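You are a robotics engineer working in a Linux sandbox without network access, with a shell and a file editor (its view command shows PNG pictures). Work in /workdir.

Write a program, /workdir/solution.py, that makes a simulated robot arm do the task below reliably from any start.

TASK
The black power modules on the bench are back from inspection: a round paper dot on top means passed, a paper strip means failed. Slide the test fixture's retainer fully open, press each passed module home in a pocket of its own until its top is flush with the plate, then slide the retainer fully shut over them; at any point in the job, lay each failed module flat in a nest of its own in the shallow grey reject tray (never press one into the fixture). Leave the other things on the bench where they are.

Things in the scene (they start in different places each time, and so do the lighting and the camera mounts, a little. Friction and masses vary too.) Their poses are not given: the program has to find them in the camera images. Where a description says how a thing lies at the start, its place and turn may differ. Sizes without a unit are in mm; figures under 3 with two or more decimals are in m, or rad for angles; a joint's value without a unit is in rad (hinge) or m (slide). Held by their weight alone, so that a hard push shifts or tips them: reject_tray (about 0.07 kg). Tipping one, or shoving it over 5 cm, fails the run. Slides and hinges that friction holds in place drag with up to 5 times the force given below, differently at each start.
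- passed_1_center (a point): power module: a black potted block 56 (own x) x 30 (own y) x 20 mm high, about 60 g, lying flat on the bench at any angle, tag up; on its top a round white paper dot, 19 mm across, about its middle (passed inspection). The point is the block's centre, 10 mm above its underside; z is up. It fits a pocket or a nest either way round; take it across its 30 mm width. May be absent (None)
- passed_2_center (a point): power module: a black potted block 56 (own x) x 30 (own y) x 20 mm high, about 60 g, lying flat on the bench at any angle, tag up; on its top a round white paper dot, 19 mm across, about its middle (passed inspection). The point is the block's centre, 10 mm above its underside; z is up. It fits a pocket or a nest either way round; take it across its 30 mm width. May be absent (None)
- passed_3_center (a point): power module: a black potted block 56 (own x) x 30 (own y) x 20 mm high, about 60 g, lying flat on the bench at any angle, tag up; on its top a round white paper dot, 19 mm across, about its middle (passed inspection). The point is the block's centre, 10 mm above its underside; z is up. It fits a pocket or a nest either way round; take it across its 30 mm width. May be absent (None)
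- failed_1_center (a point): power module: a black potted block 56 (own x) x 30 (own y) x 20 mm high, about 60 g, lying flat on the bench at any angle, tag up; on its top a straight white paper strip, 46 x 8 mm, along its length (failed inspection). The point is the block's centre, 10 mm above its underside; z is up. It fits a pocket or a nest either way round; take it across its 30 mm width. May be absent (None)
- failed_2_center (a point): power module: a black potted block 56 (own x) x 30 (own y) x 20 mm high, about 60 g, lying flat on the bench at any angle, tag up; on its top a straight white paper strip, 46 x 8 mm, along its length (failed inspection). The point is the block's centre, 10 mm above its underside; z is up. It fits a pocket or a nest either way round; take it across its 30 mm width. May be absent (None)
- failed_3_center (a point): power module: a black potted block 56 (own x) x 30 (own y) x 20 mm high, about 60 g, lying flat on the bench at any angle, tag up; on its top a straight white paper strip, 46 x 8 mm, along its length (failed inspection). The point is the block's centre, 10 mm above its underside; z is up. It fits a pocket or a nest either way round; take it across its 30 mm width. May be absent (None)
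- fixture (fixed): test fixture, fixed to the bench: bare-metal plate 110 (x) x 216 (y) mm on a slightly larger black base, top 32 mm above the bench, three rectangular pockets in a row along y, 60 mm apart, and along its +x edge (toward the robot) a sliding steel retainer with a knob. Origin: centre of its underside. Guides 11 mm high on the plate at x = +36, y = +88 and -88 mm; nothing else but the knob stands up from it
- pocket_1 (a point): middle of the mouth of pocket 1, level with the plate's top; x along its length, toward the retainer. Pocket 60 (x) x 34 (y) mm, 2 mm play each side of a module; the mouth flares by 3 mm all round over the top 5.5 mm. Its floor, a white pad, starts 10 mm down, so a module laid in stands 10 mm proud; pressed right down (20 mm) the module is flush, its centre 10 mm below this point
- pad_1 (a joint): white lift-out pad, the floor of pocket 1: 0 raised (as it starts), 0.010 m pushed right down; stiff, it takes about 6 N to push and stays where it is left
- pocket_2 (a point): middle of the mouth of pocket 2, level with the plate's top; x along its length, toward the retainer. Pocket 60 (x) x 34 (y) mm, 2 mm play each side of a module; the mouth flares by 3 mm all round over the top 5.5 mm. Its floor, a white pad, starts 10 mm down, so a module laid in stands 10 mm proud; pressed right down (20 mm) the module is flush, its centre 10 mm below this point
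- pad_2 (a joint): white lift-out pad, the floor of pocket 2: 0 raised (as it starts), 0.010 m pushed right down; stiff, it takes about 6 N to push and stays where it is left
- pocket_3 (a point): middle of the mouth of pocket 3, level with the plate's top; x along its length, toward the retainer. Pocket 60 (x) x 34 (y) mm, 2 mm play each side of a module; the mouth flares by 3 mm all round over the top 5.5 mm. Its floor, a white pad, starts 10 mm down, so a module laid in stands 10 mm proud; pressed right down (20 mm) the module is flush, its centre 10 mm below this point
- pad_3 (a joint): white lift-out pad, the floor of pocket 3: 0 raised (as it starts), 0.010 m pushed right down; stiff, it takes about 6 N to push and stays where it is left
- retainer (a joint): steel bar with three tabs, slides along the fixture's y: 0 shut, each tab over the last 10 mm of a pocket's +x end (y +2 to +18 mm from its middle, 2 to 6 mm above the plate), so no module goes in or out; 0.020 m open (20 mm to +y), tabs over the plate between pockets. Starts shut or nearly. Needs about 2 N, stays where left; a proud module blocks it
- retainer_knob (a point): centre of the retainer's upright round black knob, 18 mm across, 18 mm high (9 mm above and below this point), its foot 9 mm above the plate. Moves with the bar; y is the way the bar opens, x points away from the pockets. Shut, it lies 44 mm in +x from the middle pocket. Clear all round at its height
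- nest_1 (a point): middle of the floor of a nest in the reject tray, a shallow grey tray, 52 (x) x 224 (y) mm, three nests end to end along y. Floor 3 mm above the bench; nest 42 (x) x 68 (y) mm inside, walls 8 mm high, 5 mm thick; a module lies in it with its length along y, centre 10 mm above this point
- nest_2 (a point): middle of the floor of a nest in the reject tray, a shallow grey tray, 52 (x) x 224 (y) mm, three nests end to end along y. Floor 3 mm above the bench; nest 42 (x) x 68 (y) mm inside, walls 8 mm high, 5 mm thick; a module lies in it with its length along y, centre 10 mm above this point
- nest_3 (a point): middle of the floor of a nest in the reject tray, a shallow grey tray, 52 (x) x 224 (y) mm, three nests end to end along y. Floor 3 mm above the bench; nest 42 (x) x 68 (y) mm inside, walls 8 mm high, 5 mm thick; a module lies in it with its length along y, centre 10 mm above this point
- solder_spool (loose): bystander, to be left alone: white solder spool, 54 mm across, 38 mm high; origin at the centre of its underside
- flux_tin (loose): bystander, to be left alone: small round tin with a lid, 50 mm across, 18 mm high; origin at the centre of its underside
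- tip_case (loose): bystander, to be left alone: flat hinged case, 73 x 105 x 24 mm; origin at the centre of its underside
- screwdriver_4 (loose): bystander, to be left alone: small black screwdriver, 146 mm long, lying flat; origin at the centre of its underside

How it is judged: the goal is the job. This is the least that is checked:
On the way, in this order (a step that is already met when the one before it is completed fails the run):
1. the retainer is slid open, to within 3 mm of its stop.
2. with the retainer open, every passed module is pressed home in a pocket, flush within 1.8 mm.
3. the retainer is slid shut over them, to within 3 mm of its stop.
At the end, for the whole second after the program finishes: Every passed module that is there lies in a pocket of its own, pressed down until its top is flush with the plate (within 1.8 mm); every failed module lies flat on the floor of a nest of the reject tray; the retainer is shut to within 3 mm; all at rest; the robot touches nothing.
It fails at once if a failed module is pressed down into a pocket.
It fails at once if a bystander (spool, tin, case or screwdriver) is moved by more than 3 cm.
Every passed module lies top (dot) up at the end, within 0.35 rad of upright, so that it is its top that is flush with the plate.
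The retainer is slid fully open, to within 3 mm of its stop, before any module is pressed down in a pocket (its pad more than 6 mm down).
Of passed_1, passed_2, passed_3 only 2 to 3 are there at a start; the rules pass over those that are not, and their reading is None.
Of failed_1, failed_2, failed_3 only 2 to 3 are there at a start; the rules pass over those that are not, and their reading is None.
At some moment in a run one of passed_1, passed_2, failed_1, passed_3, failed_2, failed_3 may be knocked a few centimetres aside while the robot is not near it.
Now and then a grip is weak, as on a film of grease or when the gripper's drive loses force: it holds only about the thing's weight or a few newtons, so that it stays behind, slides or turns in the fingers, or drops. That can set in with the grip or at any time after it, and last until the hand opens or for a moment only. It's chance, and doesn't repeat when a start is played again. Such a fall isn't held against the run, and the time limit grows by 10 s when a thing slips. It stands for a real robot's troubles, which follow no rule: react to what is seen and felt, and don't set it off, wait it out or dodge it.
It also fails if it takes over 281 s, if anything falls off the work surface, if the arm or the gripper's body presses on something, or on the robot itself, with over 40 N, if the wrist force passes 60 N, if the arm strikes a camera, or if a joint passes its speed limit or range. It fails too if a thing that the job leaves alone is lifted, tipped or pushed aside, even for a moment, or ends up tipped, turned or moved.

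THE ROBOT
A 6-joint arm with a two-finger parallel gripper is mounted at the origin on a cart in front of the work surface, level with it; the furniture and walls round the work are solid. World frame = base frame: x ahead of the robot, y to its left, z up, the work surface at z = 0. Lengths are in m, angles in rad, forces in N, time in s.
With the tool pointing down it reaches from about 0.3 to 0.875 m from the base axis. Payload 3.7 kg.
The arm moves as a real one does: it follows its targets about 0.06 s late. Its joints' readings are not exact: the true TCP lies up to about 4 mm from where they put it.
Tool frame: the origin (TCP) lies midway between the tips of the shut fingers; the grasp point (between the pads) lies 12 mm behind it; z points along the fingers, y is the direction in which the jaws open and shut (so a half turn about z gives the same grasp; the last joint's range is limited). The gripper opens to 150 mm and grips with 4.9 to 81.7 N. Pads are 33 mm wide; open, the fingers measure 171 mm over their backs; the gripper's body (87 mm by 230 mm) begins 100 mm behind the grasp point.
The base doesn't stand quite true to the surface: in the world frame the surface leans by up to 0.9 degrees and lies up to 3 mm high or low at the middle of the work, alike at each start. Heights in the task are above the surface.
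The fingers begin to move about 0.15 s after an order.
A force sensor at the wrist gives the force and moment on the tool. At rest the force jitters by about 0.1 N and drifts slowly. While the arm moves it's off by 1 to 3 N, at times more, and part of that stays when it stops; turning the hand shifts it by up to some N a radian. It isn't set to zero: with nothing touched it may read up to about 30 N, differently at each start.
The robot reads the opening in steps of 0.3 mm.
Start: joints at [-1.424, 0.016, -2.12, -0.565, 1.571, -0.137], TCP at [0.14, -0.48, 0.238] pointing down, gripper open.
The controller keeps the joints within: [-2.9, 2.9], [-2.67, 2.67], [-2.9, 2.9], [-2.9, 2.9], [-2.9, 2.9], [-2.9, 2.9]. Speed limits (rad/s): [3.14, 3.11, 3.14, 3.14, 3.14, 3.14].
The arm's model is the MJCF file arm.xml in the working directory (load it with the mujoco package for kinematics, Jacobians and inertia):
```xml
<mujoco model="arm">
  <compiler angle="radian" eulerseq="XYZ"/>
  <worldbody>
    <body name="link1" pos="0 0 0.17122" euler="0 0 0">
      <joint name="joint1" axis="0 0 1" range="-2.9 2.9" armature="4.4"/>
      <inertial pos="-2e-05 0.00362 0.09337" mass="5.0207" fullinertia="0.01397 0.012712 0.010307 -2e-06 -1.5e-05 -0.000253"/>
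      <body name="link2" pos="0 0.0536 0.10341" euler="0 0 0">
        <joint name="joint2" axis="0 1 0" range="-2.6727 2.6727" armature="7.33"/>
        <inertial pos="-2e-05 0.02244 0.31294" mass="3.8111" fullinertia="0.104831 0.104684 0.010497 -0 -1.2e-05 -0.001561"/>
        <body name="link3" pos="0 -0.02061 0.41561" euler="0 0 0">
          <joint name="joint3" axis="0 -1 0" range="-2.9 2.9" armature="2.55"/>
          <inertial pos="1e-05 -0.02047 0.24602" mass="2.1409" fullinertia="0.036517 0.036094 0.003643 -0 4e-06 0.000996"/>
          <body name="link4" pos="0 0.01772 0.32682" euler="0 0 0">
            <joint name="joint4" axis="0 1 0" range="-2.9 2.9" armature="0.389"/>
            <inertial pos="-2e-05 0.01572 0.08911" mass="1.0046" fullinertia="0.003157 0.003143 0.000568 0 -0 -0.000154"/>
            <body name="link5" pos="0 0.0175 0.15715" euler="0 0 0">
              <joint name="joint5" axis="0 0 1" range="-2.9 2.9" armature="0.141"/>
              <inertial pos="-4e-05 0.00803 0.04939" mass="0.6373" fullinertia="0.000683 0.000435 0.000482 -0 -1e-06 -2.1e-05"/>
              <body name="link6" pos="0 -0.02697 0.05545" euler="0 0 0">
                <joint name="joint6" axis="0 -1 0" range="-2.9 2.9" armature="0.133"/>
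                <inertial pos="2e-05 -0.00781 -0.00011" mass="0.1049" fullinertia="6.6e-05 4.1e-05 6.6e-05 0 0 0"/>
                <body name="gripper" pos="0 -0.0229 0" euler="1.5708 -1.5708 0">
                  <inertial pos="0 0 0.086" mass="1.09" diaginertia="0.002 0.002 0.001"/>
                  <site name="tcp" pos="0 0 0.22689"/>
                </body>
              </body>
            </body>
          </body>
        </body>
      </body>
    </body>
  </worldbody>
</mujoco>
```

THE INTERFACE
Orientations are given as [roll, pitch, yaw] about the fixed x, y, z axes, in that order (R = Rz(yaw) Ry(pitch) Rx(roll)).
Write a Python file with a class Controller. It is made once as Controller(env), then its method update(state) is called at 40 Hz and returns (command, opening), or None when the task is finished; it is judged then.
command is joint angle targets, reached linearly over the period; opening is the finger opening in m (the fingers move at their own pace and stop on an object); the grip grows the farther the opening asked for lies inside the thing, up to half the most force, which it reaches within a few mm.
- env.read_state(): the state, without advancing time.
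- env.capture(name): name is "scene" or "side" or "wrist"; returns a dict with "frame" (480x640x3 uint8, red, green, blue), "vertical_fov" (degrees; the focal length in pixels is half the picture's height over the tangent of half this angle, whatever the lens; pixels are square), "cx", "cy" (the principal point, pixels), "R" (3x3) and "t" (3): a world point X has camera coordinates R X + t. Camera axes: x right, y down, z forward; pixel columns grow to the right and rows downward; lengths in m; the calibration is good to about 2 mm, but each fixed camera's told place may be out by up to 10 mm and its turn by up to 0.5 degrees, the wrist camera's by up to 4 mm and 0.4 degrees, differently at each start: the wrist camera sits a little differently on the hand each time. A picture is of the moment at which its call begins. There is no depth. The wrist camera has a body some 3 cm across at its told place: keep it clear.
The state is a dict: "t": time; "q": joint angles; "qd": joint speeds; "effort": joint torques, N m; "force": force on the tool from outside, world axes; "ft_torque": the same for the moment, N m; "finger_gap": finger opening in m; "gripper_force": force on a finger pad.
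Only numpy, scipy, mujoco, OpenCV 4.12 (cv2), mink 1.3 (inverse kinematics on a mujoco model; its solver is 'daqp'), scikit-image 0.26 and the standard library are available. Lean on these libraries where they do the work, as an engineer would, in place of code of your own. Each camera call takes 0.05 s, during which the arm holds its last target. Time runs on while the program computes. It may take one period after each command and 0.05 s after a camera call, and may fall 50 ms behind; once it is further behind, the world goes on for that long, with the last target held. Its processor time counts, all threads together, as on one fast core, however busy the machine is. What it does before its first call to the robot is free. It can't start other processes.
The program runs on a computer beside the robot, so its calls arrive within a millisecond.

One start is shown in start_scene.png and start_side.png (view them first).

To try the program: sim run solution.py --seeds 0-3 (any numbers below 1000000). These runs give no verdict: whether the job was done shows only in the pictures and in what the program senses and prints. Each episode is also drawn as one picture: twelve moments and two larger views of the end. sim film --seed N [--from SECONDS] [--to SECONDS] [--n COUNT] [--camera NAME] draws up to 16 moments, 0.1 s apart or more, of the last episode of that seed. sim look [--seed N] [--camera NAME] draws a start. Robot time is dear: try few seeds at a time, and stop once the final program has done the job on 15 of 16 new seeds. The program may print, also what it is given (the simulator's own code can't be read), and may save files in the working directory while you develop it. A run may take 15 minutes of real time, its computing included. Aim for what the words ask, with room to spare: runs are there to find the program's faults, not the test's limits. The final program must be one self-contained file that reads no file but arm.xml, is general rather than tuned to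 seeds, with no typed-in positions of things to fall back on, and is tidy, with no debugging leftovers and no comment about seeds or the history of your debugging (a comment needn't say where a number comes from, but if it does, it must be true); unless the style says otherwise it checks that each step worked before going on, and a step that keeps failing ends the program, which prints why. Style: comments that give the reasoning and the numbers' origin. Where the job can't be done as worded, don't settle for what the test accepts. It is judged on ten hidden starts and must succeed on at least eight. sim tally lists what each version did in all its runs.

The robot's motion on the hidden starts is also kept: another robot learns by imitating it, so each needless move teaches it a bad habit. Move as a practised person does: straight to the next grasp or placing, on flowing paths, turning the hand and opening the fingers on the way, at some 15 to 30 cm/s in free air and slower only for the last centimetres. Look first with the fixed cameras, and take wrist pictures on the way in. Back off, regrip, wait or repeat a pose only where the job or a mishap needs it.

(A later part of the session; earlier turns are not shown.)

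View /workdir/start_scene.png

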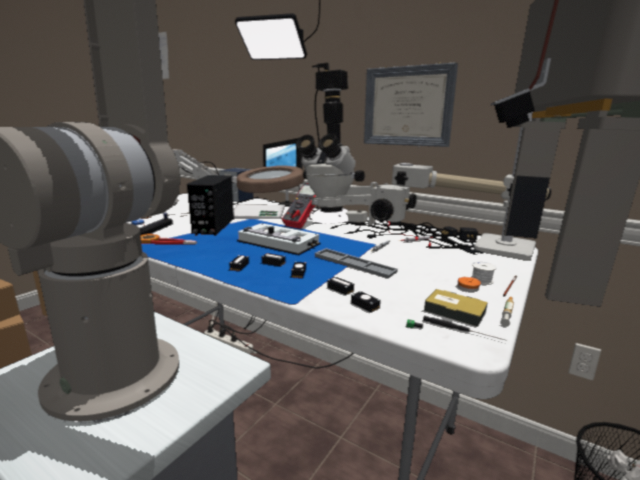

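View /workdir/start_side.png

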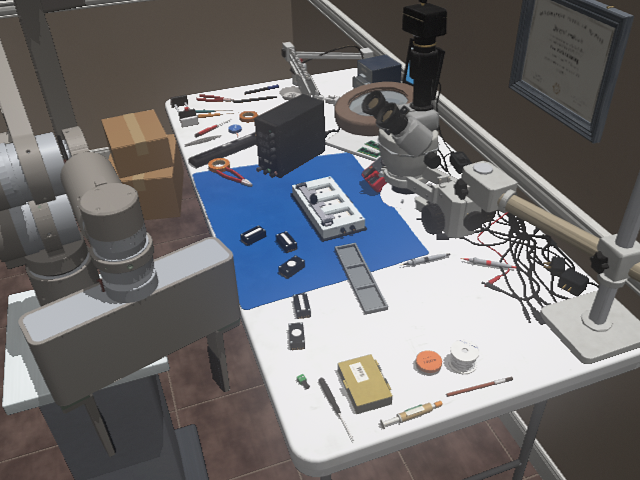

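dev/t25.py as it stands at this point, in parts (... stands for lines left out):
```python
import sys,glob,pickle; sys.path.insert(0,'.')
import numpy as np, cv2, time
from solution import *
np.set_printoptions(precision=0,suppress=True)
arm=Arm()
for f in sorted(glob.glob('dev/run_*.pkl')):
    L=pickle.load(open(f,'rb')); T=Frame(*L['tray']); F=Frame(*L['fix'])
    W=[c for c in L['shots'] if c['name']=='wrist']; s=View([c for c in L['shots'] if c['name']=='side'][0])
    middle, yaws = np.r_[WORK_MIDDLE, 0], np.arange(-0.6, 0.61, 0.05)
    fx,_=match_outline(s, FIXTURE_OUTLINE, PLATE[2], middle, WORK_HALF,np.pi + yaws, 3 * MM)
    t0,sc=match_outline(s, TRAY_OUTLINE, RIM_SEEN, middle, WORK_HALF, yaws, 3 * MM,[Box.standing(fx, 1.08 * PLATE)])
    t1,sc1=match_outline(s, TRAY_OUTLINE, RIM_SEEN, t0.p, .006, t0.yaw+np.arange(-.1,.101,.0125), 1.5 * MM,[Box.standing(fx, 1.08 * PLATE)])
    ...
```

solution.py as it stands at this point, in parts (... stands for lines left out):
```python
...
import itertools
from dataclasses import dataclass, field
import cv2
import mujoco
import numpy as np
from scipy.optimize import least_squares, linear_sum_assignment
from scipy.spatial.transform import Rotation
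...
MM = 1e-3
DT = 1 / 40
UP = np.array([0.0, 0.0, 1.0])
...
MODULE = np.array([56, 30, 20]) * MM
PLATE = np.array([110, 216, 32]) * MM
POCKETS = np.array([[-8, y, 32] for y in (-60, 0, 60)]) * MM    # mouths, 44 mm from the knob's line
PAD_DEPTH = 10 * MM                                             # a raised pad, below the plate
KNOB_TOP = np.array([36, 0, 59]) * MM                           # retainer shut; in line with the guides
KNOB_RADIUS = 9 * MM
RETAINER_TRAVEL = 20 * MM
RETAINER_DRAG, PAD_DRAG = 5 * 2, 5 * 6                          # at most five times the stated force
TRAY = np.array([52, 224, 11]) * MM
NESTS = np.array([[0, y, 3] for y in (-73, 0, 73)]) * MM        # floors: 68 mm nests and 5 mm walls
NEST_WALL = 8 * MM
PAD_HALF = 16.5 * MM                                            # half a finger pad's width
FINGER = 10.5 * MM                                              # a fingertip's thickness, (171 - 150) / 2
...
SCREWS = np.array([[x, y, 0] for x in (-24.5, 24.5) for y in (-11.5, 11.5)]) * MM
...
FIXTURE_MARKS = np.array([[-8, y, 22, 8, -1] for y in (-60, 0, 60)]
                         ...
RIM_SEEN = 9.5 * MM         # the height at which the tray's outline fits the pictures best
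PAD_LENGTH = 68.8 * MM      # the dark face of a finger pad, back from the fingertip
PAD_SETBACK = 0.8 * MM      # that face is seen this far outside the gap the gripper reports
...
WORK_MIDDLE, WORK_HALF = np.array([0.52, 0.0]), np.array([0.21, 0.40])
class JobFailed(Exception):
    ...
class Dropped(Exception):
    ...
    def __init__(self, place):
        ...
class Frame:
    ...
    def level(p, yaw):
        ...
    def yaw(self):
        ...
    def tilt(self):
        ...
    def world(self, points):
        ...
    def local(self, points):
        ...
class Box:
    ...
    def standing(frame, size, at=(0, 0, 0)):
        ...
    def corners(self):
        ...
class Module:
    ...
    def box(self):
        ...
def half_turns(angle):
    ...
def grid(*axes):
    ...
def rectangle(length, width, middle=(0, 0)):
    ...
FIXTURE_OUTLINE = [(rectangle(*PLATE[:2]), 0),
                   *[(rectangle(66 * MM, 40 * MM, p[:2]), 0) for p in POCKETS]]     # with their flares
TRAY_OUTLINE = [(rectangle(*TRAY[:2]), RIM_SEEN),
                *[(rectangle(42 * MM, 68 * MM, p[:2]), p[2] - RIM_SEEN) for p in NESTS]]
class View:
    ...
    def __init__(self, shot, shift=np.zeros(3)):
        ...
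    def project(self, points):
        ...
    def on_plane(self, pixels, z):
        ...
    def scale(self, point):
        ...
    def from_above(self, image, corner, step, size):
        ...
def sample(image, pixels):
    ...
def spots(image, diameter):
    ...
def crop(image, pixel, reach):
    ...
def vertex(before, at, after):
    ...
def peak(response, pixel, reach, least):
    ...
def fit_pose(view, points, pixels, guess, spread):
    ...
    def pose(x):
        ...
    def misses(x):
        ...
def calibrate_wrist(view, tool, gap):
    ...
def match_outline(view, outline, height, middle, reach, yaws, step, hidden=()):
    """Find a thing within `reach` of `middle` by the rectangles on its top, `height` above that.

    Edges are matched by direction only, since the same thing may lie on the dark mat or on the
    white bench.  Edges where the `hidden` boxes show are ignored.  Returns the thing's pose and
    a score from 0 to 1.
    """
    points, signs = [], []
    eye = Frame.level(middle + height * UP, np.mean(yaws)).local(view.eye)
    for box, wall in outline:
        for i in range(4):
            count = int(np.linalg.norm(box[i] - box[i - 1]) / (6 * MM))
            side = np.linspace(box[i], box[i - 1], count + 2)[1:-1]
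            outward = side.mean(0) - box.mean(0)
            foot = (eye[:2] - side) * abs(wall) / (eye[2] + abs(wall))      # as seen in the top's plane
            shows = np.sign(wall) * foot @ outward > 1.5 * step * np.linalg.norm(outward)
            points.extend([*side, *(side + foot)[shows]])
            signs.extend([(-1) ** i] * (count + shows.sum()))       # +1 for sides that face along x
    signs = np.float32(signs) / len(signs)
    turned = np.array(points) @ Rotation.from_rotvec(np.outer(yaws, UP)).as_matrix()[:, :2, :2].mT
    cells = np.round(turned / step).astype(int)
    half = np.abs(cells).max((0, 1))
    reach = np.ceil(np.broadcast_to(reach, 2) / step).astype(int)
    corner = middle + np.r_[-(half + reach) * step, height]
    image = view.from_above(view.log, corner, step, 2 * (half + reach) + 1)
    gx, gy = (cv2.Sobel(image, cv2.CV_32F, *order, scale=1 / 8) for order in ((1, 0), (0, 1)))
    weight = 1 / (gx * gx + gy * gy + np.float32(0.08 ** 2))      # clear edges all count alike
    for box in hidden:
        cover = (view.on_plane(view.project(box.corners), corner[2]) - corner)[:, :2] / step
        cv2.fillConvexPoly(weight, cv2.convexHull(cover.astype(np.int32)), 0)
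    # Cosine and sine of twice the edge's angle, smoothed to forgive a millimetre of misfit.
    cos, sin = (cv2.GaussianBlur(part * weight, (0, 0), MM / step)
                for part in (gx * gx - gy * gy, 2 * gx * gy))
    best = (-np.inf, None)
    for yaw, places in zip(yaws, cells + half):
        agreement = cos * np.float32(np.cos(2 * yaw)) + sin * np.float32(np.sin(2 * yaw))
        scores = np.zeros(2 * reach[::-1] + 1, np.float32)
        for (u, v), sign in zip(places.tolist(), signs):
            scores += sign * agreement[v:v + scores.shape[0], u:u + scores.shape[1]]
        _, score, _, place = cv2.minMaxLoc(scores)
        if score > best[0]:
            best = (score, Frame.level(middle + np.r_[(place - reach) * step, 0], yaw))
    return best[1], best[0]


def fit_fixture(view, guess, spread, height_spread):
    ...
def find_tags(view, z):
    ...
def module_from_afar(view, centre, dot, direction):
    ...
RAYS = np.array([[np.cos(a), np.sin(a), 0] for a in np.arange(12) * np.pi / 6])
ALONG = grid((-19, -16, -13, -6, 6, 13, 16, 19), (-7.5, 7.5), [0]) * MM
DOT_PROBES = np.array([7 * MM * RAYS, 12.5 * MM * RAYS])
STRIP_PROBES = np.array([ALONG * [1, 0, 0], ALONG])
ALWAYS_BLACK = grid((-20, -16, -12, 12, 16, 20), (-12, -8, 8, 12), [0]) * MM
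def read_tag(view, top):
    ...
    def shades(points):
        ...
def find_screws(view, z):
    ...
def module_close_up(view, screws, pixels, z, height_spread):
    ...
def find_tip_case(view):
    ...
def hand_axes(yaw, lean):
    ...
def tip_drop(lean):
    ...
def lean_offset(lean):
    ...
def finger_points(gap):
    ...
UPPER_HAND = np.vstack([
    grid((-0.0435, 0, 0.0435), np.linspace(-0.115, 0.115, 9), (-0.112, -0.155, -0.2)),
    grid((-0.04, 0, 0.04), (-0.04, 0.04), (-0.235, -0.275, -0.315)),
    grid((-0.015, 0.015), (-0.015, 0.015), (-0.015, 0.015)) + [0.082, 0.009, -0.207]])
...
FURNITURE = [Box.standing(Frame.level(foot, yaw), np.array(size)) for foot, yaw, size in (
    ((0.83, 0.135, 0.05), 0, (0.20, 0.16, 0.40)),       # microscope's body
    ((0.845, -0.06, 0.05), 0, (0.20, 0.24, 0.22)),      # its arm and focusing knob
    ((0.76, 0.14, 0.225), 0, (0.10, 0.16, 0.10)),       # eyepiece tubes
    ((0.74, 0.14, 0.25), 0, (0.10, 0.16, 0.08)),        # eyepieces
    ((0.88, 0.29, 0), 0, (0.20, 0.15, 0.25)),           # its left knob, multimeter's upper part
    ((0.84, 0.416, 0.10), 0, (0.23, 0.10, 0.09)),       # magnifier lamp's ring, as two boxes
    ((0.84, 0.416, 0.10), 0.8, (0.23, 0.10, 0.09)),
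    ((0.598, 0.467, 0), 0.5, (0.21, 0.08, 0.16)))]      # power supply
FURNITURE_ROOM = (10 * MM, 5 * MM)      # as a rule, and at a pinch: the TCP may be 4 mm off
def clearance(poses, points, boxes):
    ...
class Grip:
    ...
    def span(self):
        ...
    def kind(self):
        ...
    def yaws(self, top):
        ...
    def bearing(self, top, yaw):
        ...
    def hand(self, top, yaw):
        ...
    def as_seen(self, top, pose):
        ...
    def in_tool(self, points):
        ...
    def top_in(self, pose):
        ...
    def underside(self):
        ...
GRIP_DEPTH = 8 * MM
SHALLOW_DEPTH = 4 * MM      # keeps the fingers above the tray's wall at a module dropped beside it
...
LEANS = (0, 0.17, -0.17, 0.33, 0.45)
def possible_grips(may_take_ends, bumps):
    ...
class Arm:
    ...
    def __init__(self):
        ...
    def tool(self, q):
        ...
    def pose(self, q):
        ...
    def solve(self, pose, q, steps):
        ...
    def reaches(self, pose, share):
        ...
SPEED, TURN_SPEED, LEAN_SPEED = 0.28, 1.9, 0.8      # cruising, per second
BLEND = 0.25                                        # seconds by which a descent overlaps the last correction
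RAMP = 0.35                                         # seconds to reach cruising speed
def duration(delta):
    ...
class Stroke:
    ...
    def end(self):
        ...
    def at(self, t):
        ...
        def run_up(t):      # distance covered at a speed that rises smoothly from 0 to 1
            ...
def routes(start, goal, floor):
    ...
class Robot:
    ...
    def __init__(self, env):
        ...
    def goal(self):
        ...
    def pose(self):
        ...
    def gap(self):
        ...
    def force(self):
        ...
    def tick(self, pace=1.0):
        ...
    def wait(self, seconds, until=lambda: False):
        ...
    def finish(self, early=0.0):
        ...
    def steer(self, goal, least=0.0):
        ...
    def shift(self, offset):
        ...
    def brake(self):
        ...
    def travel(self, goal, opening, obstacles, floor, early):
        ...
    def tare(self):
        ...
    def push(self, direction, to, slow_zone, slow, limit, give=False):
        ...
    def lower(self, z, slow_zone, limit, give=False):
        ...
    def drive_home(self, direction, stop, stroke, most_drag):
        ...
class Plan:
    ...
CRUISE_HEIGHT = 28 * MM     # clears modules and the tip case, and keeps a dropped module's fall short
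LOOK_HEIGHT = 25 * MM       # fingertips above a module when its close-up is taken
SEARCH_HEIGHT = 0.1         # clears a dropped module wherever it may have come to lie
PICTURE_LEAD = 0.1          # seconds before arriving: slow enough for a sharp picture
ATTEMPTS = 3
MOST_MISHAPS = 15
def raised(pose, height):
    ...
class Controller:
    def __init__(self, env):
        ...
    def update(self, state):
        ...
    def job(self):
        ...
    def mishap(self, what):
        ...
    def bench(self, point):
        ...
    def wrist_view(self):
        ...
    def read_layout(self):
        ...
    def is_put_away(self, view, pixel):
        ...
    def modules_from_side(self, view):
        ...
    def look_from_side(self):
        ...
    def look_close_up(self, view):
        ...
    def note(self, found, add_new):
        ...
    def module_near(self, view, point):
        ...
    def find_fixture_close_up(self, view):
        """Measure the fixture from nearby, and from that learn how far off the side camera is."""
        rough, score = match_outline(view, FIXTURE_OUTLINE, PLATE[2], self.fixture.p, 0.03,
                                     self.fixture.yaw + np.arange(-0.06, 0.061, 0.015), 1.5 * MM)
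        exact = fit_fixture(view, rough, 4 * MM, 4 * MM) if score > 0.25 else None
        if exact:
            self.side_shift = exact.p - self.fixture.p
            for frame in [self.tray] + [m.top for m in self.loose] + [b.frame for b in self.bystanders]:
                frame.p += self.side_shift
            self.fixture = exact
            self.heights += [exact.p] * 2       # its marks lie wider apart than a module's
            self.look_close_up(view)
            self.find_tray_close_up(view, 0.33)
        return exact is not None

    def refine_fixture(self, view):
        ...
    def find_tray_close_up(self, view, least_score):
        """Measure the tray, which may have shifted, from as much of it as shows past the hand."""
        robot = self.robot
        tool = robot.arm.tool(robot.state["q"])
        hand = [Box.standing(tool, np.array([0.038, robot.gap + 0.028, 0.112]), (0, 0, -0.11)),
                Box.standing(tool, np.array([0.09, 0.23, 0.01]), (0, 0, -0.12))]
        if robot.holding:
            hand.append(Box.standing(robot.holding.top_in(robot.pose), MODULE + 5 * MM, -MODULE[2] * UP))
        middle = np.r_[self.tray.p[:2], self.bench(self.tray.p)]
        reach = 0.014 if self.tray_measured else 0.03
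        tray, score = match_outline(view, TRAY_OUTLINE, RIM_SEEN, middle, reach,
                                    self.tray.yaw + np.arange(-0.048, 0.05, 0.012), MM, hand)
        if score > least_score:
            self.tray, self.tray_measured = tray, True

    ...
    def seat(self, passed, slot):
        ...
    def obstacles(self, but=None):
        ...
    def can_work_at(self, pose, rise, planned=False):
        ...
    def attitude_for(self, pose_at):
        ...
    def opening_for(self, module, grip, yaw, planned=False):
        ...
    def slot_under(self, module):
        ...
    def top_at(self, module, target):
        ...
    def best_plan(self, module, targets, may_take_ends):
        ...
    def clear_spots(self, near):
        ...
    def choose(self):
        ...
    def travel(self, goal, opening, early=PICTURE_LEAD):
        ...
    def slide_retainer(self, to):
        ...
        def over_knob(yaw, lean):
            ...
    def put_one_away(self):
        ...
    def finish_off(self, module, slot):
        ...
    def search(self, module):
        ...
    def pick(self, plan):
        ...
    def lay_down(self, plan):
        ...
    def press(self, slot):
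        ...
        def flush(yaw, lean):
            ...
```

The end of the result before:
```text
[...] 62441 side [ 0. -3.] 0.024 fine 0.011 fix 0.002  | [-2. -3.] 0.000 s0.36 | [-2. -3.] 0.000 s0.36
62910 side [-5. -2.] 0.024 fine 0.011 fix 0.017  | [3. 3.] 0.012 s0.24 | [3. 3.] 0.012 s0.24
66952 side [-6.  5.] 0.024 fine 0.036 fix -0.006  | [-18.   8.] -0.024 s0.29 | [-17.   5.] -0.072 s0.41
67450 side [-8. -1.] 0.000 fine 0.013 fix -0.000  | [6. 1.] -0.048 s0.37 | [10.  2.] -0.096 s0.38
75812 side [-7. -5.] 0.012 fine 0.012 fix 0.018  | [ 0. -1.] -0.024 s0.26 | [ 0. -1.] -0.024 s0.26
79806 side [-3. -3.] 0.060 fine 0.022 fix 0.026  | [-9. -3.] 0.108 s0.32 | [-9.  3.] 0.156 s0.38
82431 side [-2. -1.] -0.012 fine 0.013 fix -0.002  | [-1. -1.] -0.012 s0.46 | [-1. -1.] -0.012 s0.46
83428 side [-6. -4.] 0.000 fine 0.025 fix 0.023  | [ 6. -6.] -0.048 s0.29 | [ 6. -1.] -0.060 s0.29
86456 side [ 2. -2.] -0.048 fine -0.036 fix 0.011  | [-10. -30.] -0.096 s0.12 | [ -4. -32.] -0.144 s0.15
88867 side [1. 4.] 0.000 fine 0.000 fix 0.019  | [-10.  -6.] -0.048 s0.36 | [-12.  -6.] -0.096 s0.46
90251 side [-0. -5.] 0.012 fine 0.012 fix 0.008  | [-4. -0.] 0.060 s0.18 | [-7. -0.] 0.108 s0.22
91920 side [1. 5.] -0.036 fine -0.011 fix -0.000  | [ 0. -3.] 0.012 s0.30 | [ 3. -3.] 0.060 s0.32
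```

```bash
cd /workdir && python - <<'E'
s=open('solution.py').read()
def rep(a,b):
    global s
    assert s.count(a)==1,(a,s.count(a))
    s=s.replace(a,b)
rep('''    for box in hidden:
''','''    inner = np.pad(np.ones(np.array(view.log.shape) - 4, np.uint8), 2)
    weight *= view.from_above(inner, corner, step, image.shape[::-1])     # nothing is known past the border
    for box in hidden:
''')
open('solution.py','w').write(s)
E
python dev/t25.py
cat > dev/t26.py <<'E'
import sys,glob,pickle; sys.path.insert(0,'.')
import numpy as np
from solution import *
np.set_printoptions(precision=0,suppress=True)
arm=Arm(); rng=np.random.default_rng(0)
for f in sorted(glob.glob('dev/run_*.pkl')):
    L=pickle.load(open(f,'rb')); T=Frame(*L['tray']); o=''
    for c in L['shots']:
        if c['name']!='wrist' or c['state']['gripper_force']<5: continue
        tool=arm.tool(c['state']['q']); l=T.local(tool.p)
        if abs(l[0])>.03 or abs(l[1])>.1: continue
        v=View(c,tool.R@L['mount']); pose=arm.pose(c['state']['q']); g=c['state']['finger_gap']
        grip=Grip(g>.045,pose[4],lean_offset(pose[4]),GRIP_DEPTH-tip_drop(pose[4]))
        hand = [Box.standing(tool, np.array([0.038, g + 0.028, 0.112]), (0, 0, -0.11)),Box.standing(tool, np.array([0.09, 0.23, 0.01]), (0, 0, -0.12)),Box.standing(grip.top_in(pose), MODULE + 5 * MM, -MODULE[2] * UP)]
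        t,s2=match_outline(v,TRAY_OUTLINE,RIM_SEEN,T.p,.03,T.yaw+np.arange(-.072,.073,.012),MM,hand)
        d=T.local(t.world(NESTS[int(round(l[1]/.073))+1]))-NESTS[int(round(l[1]/.073))+1]
        o+=' | %d %s %.3f s%.2f'%(round(l[1]/.073)+1,d[:2]*1e3,t.yaw-T.yaw,s2)
    print(f[8:-4],o)
E
python dev/t26.py
```

```text
14745 side [1. 2.] 0.036 fine 0.048 fix -0.003  | [3. 1.] 0.024 s0.27 | [3. 1.] 0.024 s0.27
15317 side [-0.  4.] 0.036 fine 0.023 fix 0.017  | [-6. -1.] -0.012 s0.25 | [-6. -1.] -0.012 s0.25
15945 side [-2.  1.] 0.036 fine 0.011 fix 0.000  | [ 7. -1.] -0.012 s0.04 | [ 7. -1.] -0.012 s0.04
18245 side [-1. -1.] 0.012 fine -0.001 fix 0.008  | [-1. -4.] 0.000 s0.44 | [-1. -4.] 0.000 s0.44
20990 side [-6. -6.] 0.000 fine 0.000 fix 0.029  | [2. 0.] -0.012 s0.07 | [2. 0.] -0.012 s0.07
23654 side [-4. -5.] 0.024 fine 0.037 fix 0.006  | [2. 0.] 0.012 s0.10 | [2. 0.] 0.012 s0.10
2610 side [-0.  5.] 0.000 fine 0.013 fix 0.026  | [-4.  2.] 0.000 s0.32 | [-4.  2.] 0.000 s0.32
32659 side [-14.  -9.] 0.036 fine 0.049 fix -0.000  | [-3. -1.] 0.036 s0.11 | [-3. -1.] 0.036 s0.11
33844 side [2. 5.] 0.000 fine 0.025 fix 0.021  | [1. 6.] 0.012 s0.22 | [1. 6.] 0.012 s0.22
35981 side [1. 7.] 0.036 fine 0.011 fix -0.001  | [-28.  37.] 0.048 s0.00 | [-28.  37.] 0.048 s0.00
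36339 side [-1.  5.] 0.000 fine 0.000 fix 0.030  | [-4.  1.] 0.000 s0.05 | [-4.  1.] 0.000 s0.05
38608 side [2. 1.] -0.024 fine -0.036 fix 0.023  | [-2. -3.] -0.024 s0.42 | [-2. -3.] -0.024 s0.42
39023 side [-9. -3.] 0.074 fine 0.062 fix -0.009  | [0. 3.] 0.050 s0.07 | [3. 3.] 0.014 s0.07
40503 side [-0. -3.] -0.014 fine 0.023 fix 0.051  | [-4. -3.] -0.002 s0.09 | [-4. -3.] -0.002 s0.09
4075 side [-8.  3.] -0.012 fine -0.012 fix 0.033  | [2. 3.] -0.036 s0.28 | [2. 3.] -0.036 s0.28
42958 side [-3. -4.] 0.000 fine 0.000 fix -0.002  | [-4. -3.] 0.000 s0.27 | [-4. -3.] 0.000 s0.27
43018 side [-1. -3.] 0.036 fine 0.011 fix 0.028  | [-4. -2.] -0.000 s0.30 | [-4. -2.] -0.000 s0.30
48631 side [-2. -4.] 0.024 fine -0.013 fix -0.019  | [ 1. -1.] 0.000 s0.15 | [ 1. -1.] 0.000 s0.15
51792 side [-9. -8.] 0.048 fine 0.023 fix -0.009  | [-12. -36.] 0.084 s0.04 | [-12. -36.] 0.084 s0.04
60934 side [0. 0.] 0.000 fine -0.000 fix 0.028  | [6. 9.] -0.012 s0.08 | [6. 9.] -0.012 s0.08
62441 side [ 0. -3.] 0.024 fine 0.011 fix 0.002  | [-2. -3.] 0.000 s0.36 | [-2. -3.] 0.000 s0.36
62910 side [-5. -2.] 0.024 fine 0.011 fix 0.017  | [1. 2.] 0.024 s0.08 | [1. 2.] 0.024 s0.08
66952 side [-6.  5.] 0.024 fine 0.036 fix -0.006  | [-5.  7.] 0.048 s0.09 | [-5.  7.] 0.048 s0.09
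67450 side [-8. -1.] 0.000 fine 0.013 fix -0.000  | [3. 1.] 0.000 s0.26 | [3. 1.] 0.000 s0.26
75812 side [-7. -5.] 0.012 fine 0.012 fix 0.018  | [ 0. -1.] -0.024 s0.19 | [ 0. -1.] -0.024 s0.19
79806 side [-3. -3.] 0.060 fine 0.022 fix 0.026  | [ 2. -5.] 0.012 s0.16 | [ 6. -1.] -0.012 s0.16
82431 side [-2. -1.] -0.012 fine 0.013 fix -0.002  | [ 0. -1.] 0.000 s0.22 | [ 0. -1.] -0.000 s0.22
83428 side [-6. -4.] 0.000 fine 0.025 fix 0.023  | [ 4. -1.] -0.036 s0.19 | [ 4. -1.] -0.036 s0.19
86456 side [ 2. -2.] -0.048 fine -0.036 fix 0.011  | [-3. 20.] -0.024 s0.06 | [-3. 20.] -0.024 s0.06
88867 side [1. 4.] 0.000 fine 0.000 fix 0.019  | [-3. -6.] 0.024 s0.14 | [-3. -6.] 0.024 s0.14
90251 side [-0. -5.] 0.012 fine 0.012 fix 0.008  | [ 2. -2.] -0.012 s0.11 | [ 2. -2.] -0.012 s0.11
91920 side [1. 5.] -0.036 fine -0.011 fix -0.000  | [-3. -3.] -0.024 s0.24 | [-3. -3.] -0.024 s0.24
14745  | 1 [2. 2.] 0.024 s0.13 | 0 [2. 1.] 0.012 s0.16
15317  | 1 [-1.  2.] 0.012 s0.25 | 0 [1. 2.] 0.012 s0.10
15945  | 0 [ 1. -1.] 0.000 s0.41 | 1 [ 2. -0.] 0.000 s0.26
18245  | 1 [ 0. -1.] 0.012 s0.37 | 0 [-0.  1.] 0.000 s0.32
20990  | 2 [ 3. -1.] -0.012 s0.29 | 0 [0. 0.] -0.012 s0.29 | 1 [ 0. -1.] -0.012 s0.24
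23654  | 1 [-1. -0.] 0.012 s0.30 | 0 [1. 0.] 0.012 s0.40
2610  | 2 [-3. -2.] -0.000 s0.09 | 0 [-1. -1.] -0.000 s0.37
32659  | 1 [-2.  1.] -0.000 s0.22 | 0 [-1.  1.] 0.024 s0.11
33844  | 1 [1. 0.] 0.000 s0.24 | 2 [-0.  0.] 0.000 s0.10
35981  | 1 [ 1. -1.] -0.000 s0.25 | 2 [0. 0.] -0.000 s0.38
36339  | 1 [1. 2.] -0.024 s0.28 | 0 [2. 2.] -0.024 s0.11 | 2 [0. 0.] 0.000 s0.28
38608  | 2 [3. 0.] -0.024 s0.38 | 1 [1. 0.] -0.024 s0.27 | 0 [-1. -1.] -0.024 s0.09
39023  | 1 [-2.  2.] 0.024 s0.26 | 2 [-5.  1.] 0.024 s0.42 | 0 [-1.  2.] 0.060 s0.11
40503  | 0 [2. 1.] -0.000 s0.09
4075  | 0 [-4.  5.] -0.036 s0.15 | 1 [-2.  4.] -0.036 s0.18
42958  | 2 [-0. -2.] 0.000 s0.28 | 2 [ 1. -2.] 0.000 s0.29
43018  | 1 [0. 0.] 0.000 s0.29 | 0 [ 2. -1.] 0.012 s0.39 | 2 [-2. -1.] 0.000 s0.27
48631  | 0 [-1.  0.] -0.012 s0.40 | 2 [-0. -0.] -0.012 s0.10
51792  | 0 [-1. -1.] 0.012 s0.40 | 2 [-0. -2.] 0.012 s0.10
60934 
62441  | 2 [ 1. -1.] -0.000 s0.30 | 1 [ 1. -1.] -0.000 s0.20 | 0 [0. 4.] 0.012 s0.27
62910  | 1 [1. 1.] 0.000 s0.18 | 2 [-0.  0.] 0.000 s0.13
66952  | 1 [-4.  1.] 0.024 s0.30 | 0 [-2.  2.] 0.036 s0.10
67450  | 1 [1. 2.] -0.012 s0.25 | 2 [1. 1.] -0.012 s0.39
75812  | 1 [-2.  0.] -0.000 s0.27 | 2 [-2. -1.] -0.000 s0.09 | 0 [-2.  2.] -0.000 s0.20
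79806  | 1 [ 0. -1.] 0.000 s0.26 | 0 [ 0. -1.] -0.012 s0.45 | 2 [ 0. -1.] 0.000 s0.28
82431 
83428  | 1 [-1.  0.] 0.000 s0.29 | 2 [-0.  0.] 0.000 s0.48
86456  | 1 [ 2. -0.] -0.024 s0.25 | 0 [ 0. -0.] -0.012 s0.10
88867  | 2 [-1. -1.] -0.000 s0.40 | 1 [0. 0.] 0.012 s0.28
90251  | 1 [-2. -2.] 0.000 s0.29 | 0 [-1. -1.] 0.000 s0.38
91920  | 1 [1. 1.] -0.024 s0.26 | 0 [0. 1.] -0.048 s0.09
```

```bash
cd /workdir && python - <<'E'
s=open('solution.py').read()
def rep(a,b):
    global s
    assert s.count(a)==1,(a,s.count(a))
    s=s.replace(a,b)
rep('self.find_tray_close_up(view, 0.33)','self.find_tray_close_up(view, 0.14)     # about one whole nest shows')
rep('''        reach = 0.014 if self.tray_measured else 0.03
''','''        reach, turns = (0.014, 4) if self.tray_measured else (0.03, 7)
''')
rep('self.tray.yaw + np.arange(-0.048, 0.05, 0.012), MM, hand)','self.tray.yaw + 0.012 * np.arange(-turns, turns + 1), MM, hand)')
rep('''    weight *= view.from_above(inner, corner, step, image.shape[::-1])     # nothing is known past the border''','''    weight *= view.from_above(inner, corner, step, image.shape[::-1])     # no edges past the border''')
open('solution.py','w').write(s)
E
cat > dev/t27.py <<'E'
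import sys,glob,pickle; sys.path.insert(0,'.')
import numpy as np
from solution import *
arm=Arm(); o=[]
for f in sorted(glob.glob('dev/run_*.pkl')):
    L=pickle.load(open(f,'rb')); W=[c for c in L['shots'] if c['name']=='wrist']; s=View([c for c in L['shots'] if c['name']=='side'][0])
    middle, yaws = np.r_[WORK_MIDDLE, 0], np.arange(-0.6, 0.61, 0.05)
    fx,s0=match_outline(s, FIXTURE_OUTLINE, PLATE[2], middle, WORK_HALF,np.pi + yaws, 3 * MM)
    t0,s1=match_outline(s, TRAY_OUTLINE, RIM_SEEN, middle, WORK_HALF, yaws, 3 * MM,[Box.standing(fx, 1.08 * PLATE)])
    c=W[1]; v=View(c,arm.tool(c['state']['q']).R@L['mount'])
    r,s2=match_outline(v, FIXTURE_OUTLINE, PLATE[2], fx.p, 0.03,fx.yaw + np.arange(-0.06, 0.061, 0.015), 1.5 * MM)
    o.append([s0,s1,s2,fit_fixture(v,r,.004,.004) is not None])
print(np.min(o,0),np.median(o,0))
E
python dev/t27.py; awk 'length>110{print NR": "$0}' solution.py; sim run solution.py --seeds 35-38
```

```text
[0.37880167 0.42654392 0.39116153 1.        ] [0.59073311 0.63746679 0.56279308 1.        ]
seed 35: ran (34.69 s, 0.24 s of it while the program computed)
  peaks (forces smoothed over 0.04 s; joint_speed as a share of its limit): {'wrist_N': 21.17, 'joint_speed': 0.82}
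seed 36: ran (37.43 s, 0.15 s of it while the program computed)
  peaks (forces smoothed over 0.04 s; joint_speed as a share of its limit): {'wrist_N': 24.95, 'joint_speed': 0.63}
seed 37: ran (38.4 s, 0.2 s of it while the program computed)
  peaks (forces smoothed over 0.04 s; joint_speed as a share of its limit): {'wrist_N': 30.48, 'joint_speed': 0.72}
seed 38: ran (43.65 s, 0.17 s of it while the program computed)
  peaks (forces smoothed over 0.04 s; joint_speed as a share of its limit): {'wrist_N': 31.21, 'joint_speed': 0.74}
seed 35 drawn, picture: /workdir/pics/film_75_35.png
seed 36 drawn, picture: /workdir/pics/film_75_36.png
seed 37 drawn, picture: /workdir/pics/film_75_37.png
seed 38 drawn, picture: /workdir/pics/film_75_38.png
4 run
```

```bash
cd /workdir && md5sum solution.py; sim run solution.py --seeds 39-42; cat > dev/fe.py <<'E'
import sys,glob,cv2,numpy as np,os
rows=[]
for k in sys.argv[1:]:
    f=max(glob.glob(f'pics/film_*_{k}.png'),key=os.path.getmtime); im=cv2.imread(f)[675:]
    im=np.hstack([im[60:330,100:500],im[120:390,740:1100]]); im=cv2.resize(im,None,fx=1.3,fy=1.3,interpolation=cv2.INTER_CUBIC); cv2.putText(im,k,(5,25),0,.9,(0,0,255),2); rows.append(im)
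cv2.imwrite('dev/m.png',np.vstack([np.hstack(rows[i:i+2]) for i in range(0,len(rows),2)]))
E
python dev/fe.py 35 36 37 38 39 40 41 42
```

View /workdir/dev/m.png

```text
7bbf92d55d43acfd79f51cd2f3815f3d  solution.py
seed 39: ran (34.91 s, 0.16 s of it while the program computed)
  peaks (forces smoothed over 0.04 s; joint_speed as a share of its limit): {'wrist_N': 29.75, 'joint_speed': 0.83}
seed 40: ran (15.39 s, 0.24 s of it while the program computed)
  peaks (forces smoothed over 0.04 s; joint_speed as a share of its limit): {'wrist_N': 14.93, 'joint_speed': 0.51}
  printed:
    Stopping: there is no clear way for the hand.
seed 41: ran (39.14 s, 0.27 s of it while the program computed)
  peaks (forces smoothed over 0.04 s; joint_speed as a share of its limit): {'wrist_N': 25.31, 'joint_speed': 0.52}
seed 42: ran (31.07 s, 0.12 s of it while the program computed)
  peaks (forces smoothed over 0.04 s; joint_speed as a share of its limit): {'wrist_N': 27.77, 'joint_speed': 0.52}
seed 39 drawn, picture: /workdir/pics/film_79_39.png
seed 40 drawn, picture: /workdir/pics/film_79_40.png
seed 41 drawn, picture: /workdir/pics/film_79_41.png
seed 42 drawn, picture: /workdir/pics/film_79_42.png
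4 run
```

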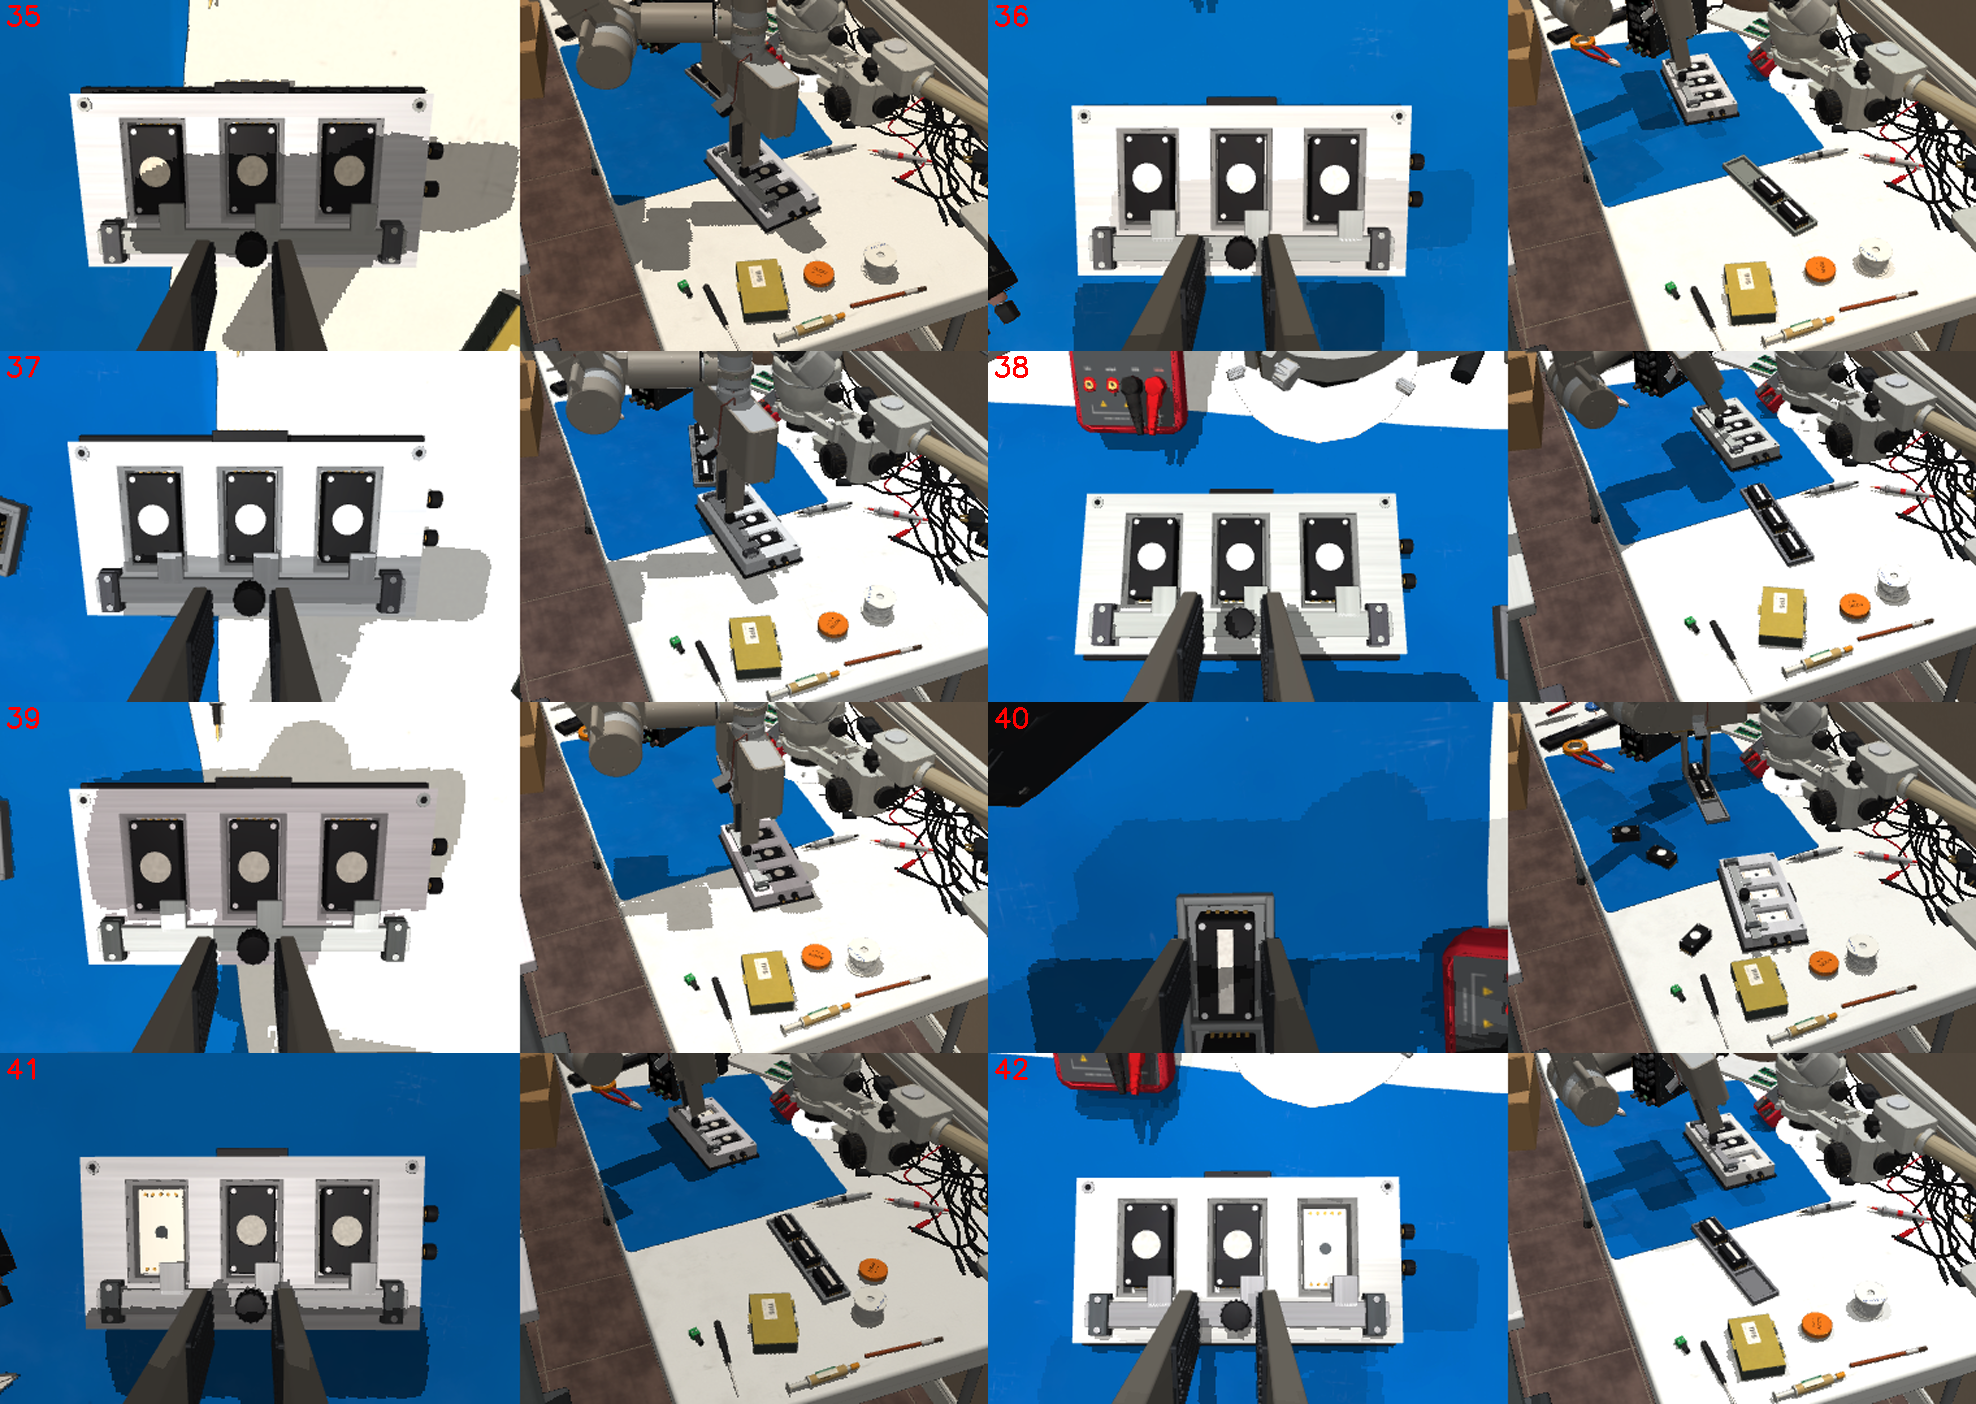

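```bash
cd /workdir && cat > dev/t28.py <<'E'
import sys,time; sys.path.insert(0,'.')
import numpy as np, solution as S
from solution import *
np.set_printoptions(precision=3,suppress=True,linewidth=200)
class E:
    def read_state(s): return dict(q=np.array([-1.424,0.016,-2.12,-0.565,1.571,-0.137]),finger_gap=.05,force=np.zeros(3),t=0)
rng=np.random.default_rng(int(sys.argv[1]) if len(sys.argv)>1 else 0)
stats=dict(n=0,bad=0,tight=0,noplan=0,slow=0,runs=0,ends=0,aside=0); T=[];D=[]
def go(c,goal,opening,gap):
    r=c.robot; r.state['finger_gap']=gap; start=r.goal.copy(); t=time.process_time(); stats['n']+=1
    try:
        g=c.travel(goal,opening); next(g)
    except JobFailed:
        stats['bad']+=1; print('BAD',start,goal,bool(r.holding)); ok=False
    except StopIteration: pass
    else:
        ts=np.arange(r.clock,max(s.end for s in r.strokes),.02); path=r.base+sum(s.at(ts) for s in r.strokes)
        cl=clearance(path,UPPER_HAND,FURNITURE); D.append(ts[-1]-ts[0])
        if cl<r.room/2-.0012: stats['tight']+=1; print('tight %.4f'%cl,start,goal)
        if not all(r.arm.reaches(p,0) for p in path[::8]): stats['slow']+=1; print('unreach',start,goal)
    T.append(time.process_time()-t); r.base,r.strokes=goal.copy(),[]
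for i in range(120):
    c=Controller(E()); r=c.robot
    L=lambda:[rng.uniform(.55,.66),rng.uniform(.125,.24),0]; R=lambda:[rng.uniform(.54,.64),rng.uniform(-.2,-.09),0]
    a,b=L(),R()
    if a[1]-b[1]<.26: continue
    if rng.random()<.4: a,b=b,a
    c.tray=Frame.level(a,rng.uniform(-.3,.3)); c.fixture=Frame.level(b,np.pi+rng.uniform(-.2,.2)); c.tray_measured=rng.random()<.7; c.retainer=.02
    kinds=[True]*rng.integers(2,4)+[False]*rng.integers(2,4)
    for k in kinds:
        while True:
            p=np.array([rng.uniform(.385,.48),rng.uniform(-.27,.33),.02])
            if all(np.linalg.norm(p-m.top.p)>.085 for m in c.loose) and (abs(c.fixture.local(p))[:2]>[.11,.16]).any(): break
        c.loose.append(Module(k,Frame.level(p,rng.uniform(-1.57,1.57)),True))
    def knob(yaw,lean): return np.r_[c.fixture.world(KNOB_TOP+[0,.02,0])+tip_drop(lean)*UP,yaw+half_turns(c.fixture.yaw-yaw),lean]
    stats['runs']+=1
    try:
        go(c,raised(c.attitude_for(knob),.032),.03,.15); r.base=raised(r.base,-.045); gap=.03
        while c.loose:
            p=c.choose(); m=p.module; stats['ends']+=p.grip.by_ends
            pose=p.grip.hand(m.top,p.pick_yaw); go(c,raised(pose,.033),p.opening,gap); r.base=pose; c.loose.remove(m); r.holding=p.grip
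            top=c.top_at(m,p.target); pose=p.grip.hand(top,p.place_yaw); go(c,raised(pose,.025),.02,p.grip.span); r.base=pose; r.holding=None; gap=p.grip.span+.008
            if isinstance(p.target,Frame): m.top=top; m.set_aside=True; c.loose.append(m); stats['aside']+=1
            else:
                c.filled[m.passed].add(p.target); c.tray_measured|=not m.passed
                if m.passed: r.base=raised(pose,-.002); gap=.006
        go(c,raised(c.attitude_for(knob),.01),.03,gap)
    except JobFailed as e: stats['noplan']+=1; print('NOPLAN',e,c.tray.p,round(c.tray.yaw,2),c.fixture.p,c.filled,[(m.passed,m.top.p,round(m.top.yaw,2)) for m in c.loose])
print(stats,'cpu',np.percentile(T,[50,90,99,100]),'dur',np.mean(D))
E
time python dev/t28.py
```

```text
tight 0.0027 [ 0.394  0.104  0.015 -1.8    0.17 ] [ 0.603  0.224  0.043 -1.323  0.17 ]
tight 0.0001 [ 0.603  0.224  0.018 -1.323  0.17 ] [0.427 0.309 0.05  1.57  0.33 ]
tight 0.0014 [ 0.598  0.19   0.02  -1.416  0.33 ] [ 0.413 -0.126  0.048 -0.352  0.17 ]
tight 0.0011 [0.587 0.075 0.022 1.757 0.45 ] [0.463 0.106 0.045 1.442 0.   ]
tight 0.0031 [ 0.469 -0.219  0.019  0.616  0.45 ] [ 0.597  0.175  0.047 -1.46   0.45 ]
tight -0.0006 [ 0.597  0.175  0.022 -1.46   0.45 ] [ 0.418  0.293  0.048 -0.944  0.17 ]
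tight 0.0033 [ 0.589  0.244  0.018 -1.46   0.17 ] [ 0.415 -0.157  0.048 -0.431  0.17 ]
tight -0.0019 [ 0.395 -0.121  0.015  0.234  0.17 ] [0.643 0.25  0.062 0.087 0.17 ]
tight 0.0002 [ 0.481 -0.108  0.015  1.038  0.17 ] [ 0.664  0.279  0.062 -0.041  0.17 ]
tight -0.0016 [ 0.664  0.279  0.035 -0.041  0.17 ] [ 0.401 -0.272  0.052 -0.556  0.45 ]
tight 0.0014 [ 0.478 -0.025  0.017 -1.61   0.33 ] [ 0.601  0.215  0.045 -1.512  0.33 ]
tight -0.0020 [ 0.59   0.213  0.02  -1.483  0.33 ] [ 0.392  0.282  0.052 -0.818  0.45 ]
tight 0.0027 [ 0.46  -0.226  0.015 -0.378  0.17 ] [0.589 0.245 0.043 1.45  0.17 ]
tight 0.0029 [ 0.451 -0.155  0.019 -1.677  0.45 ] [ 0.632  0.189  0.047 -1.295  0.45 ]
BAD [ 0.443 -0.251  0.012 -0.006  0.   ] [0.615 0.26  0.059 0.018 0.   ] True
tight 0.0018 [0.615 0.26  0.032 0.018 0.   ] [ 0.419  0.111  0.05  -0.723  0.33 ]
tight 0.0022 [0.568 0.287 0.015 1.334 0.   ] [0.408 0.315 0.045 1.826 0.   ]
tight 0.0013 [ 0.462 -0.071  0.012  0.186  0.   ] [ 0.607  0.268  0.059 -0.106  0.   ]
tight 0.0030 [ 0.627  0.248  0.018 -1.292  0.17 ] [ 0.448  0.27   0.045 -0.78   0.   ]
tight -0.0006 [ 0.398 -0.081  0.015 -0.379 -0.17 ] [ 0.625  0.245  0.043  1.653 -0.17 ]
tight 0.0032 [0.423 0.312 0.015 0.226 0.17 ] [0.62  0.306 0.043 1.653 0.17 ]
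tight 0.0025 [0.623 0.223 0.015 2.893 0.   ] [ 0.447 -0.072  0.045  1.083  0.   ]
BAD [ 0.479 -0.263  0.017 -1.6    0.33 ] [ 0.632  0.217  0.045 -1.419  0.33 ] True
tight 0.0009 [ 0.632  0.217  0.02  -1.419  0.33 ] [ 0.391 -0.241  0.056 -0.999  0.45 ]
unreach [ 0.391 -0.1    0.015 -0.48  -0.17 ] [ 0.642  0.14   0.043  2.892 -0.17 ]
tight 0.0025 [ 0.42   0.063  0.017 -1.16   0.33 ] [ 0.589  0.211  0.045 -1.597  0.33 ]
tight 0.0038 [ 0.589  0.211  0.02  -1.597  0.33 ] [ 0.429 -0.114  0.048 -0.346  0.17 ]
tight 0.0017 [0.602 0.294 0.015 1.769 0.   ] [0.472 0.138 0.05  0.117 0.33 ]
BAD [ 0.436 -0.23   0.012 -1.42   0.   ] [0.63  0.276 0.059 0.014 0.   ] True
tight 0.0020 [0.631 0.22  0.015 2.851 0.   ] [0.417 0.291 0.045 2.973 0.   ]
unreach [ 0.389 -0.227  0.015 -0.77  -0.17 ] [ 0.666  0.213  0.062  3.036 -0.17 ]
unreach [ 0.449 -0.17   0.015  0.429 -0.17 ] [ 0.667  0.219  0.043  3.02  -0.17 ]
unreach [ 0.667  0.219  0.018  3.02  -0.17 ] [ 0.421 -0.26   0.052  1.072  0.45 ]
tight 0.0002 [ 0.468 -0.058  0.012  0.881  0.   ] [0.616 0.299 0.04  1.42  0.   ]
tight 0.0020 [0.616 0.299 0.015 1.42  0.   ] [0.405 0.313 0.052 0.623 0.45 ]
tight 0.0013 [ 0.479  0.043  0.017 -1.562  0.33 ] [ 0.595  0.233  0.045 -1.611  0.33 ]
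tight -0.0026 [ 0.397 -0.216  0.015 -1.11   0.17 ] [0.639 0.249 0.062 0.129 0.17 ]
tight 0.0021 [0.639 0.249 0.035 0.129 0.17 ] [ 0.443 -0.071  0.052  1.056  0.45 ]
unreach [ 0.442 -0.239  0.015 -0.204 -0.17 ] [ 0.668  0.237  0.062  3.001 -0.17 ]
tight 0.0013 [ 0.39   0.129  0.017 -2.204  0.33 ] [ 0.593  0.237  0.045 -1.798  0.33 ]
NOPLAN the hand has no room at the modules that are left, or at their places [0.66  0.164 0.   ] 0.02 [ 0.544 -0.161  0.   ] {True: {0, 1}, False: {0}} [(False, array([ 0.42, -0.05,  0.02]), np.float64(1.57))]
tight 0.0023 [ 0.461 -0.127  0.012  1.757  0.   ] [0.619 0.265 0.059 0.055 0.   ]
NOPLAN the hand has no room at the modules that are left, or at their places [0.658 0.141 0.   ] 0.27 [ 0.544 -0.178  0.   ] {True: {0, 1}, False: {1, 2}} [(False, array([0.445, 0.25 , 0.02 ]), np.float64(0.0))]
tight 0.0031 [ 0.391  0.095  0.015  0.284 -0.17 ] [ 0.587  0.234  0.043  1.648 -0.17 ]
tight 0.0015 [0.412 0.324 0.019 1.619 0.45 ] [0.598 0.088 0.047 1.648 0.45 ]
tight 0.0028 [0.59  0.288 0.015 1.522 0.   ] [0.453 0.199 0.052 1.163 0.45 ]
tight 0.0019 [ 0.586  0.259  0.018 -1.826 -0.17 ] [ 0.461  0.27   0.045 -0.54   0.   ]
tight 0.0027 [ 0.431 -0.201  0.015 -0.004  0.17 ] [ 0.632  0.239  0.043 -1.479  0.17 ]
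tight -0.0011 [ 0.632  0.239  0.018 -1.479  0.17 ] [ 0.433  0.159  0.05  -2.038  0.33 ]
tight 0.0030 [ 0.411  0.137  0.015 -1.611  0.17 ] [ 0.665  0.282  0.043 -0.197  0.17 ]
tight -0.0010 [ 0.42  -0.26   0.012 -0.27   0.   ] [ 0.609  0.272  0.059 -0.087  0.   ]
tight -0.0004 [ 0.609  0.272  0.032 -0.087  0.   ] [ 0.453 -0.003  0.048 -0.961  0.17 ]
tight 0.0020 [0.449 0.294 0.012 0.973 0.   ] [ 0.593 -0.021  0.04   1.506  0.   ]
tight -0.0002 [ 0.618  0.279  0.032 -0.021  0.   ] [ 0.563  0.2    0.069 -0.021  0.   ]
BAD [ 0.429 -0.207  0.012  0.816  0.   ] [0.617 0.264 0.04  1.691 0.   ] True
tight 0.0007 [ 0.448  0.098  0.012 -0.173  0.   ] [0.607 0.259 0.059 0.005 0.   ]
tight 0.0016 [0.607 0.259 0.032 0.005 0.   ] [ 0.411 -0.08   0.048 -0.648  0.17 ]
{'n': 1304, 'bad': 4, 'tight': 46, 'noplan': 2, 'slow': 5, 'runs': 107, 'ends': 77, 'aside': 6} cpu [0.008 0.016 0.158 0.263] dur 1.4730923076923077

real	0m29.464s
user	0m29.804s
sys	0m0.248s
```

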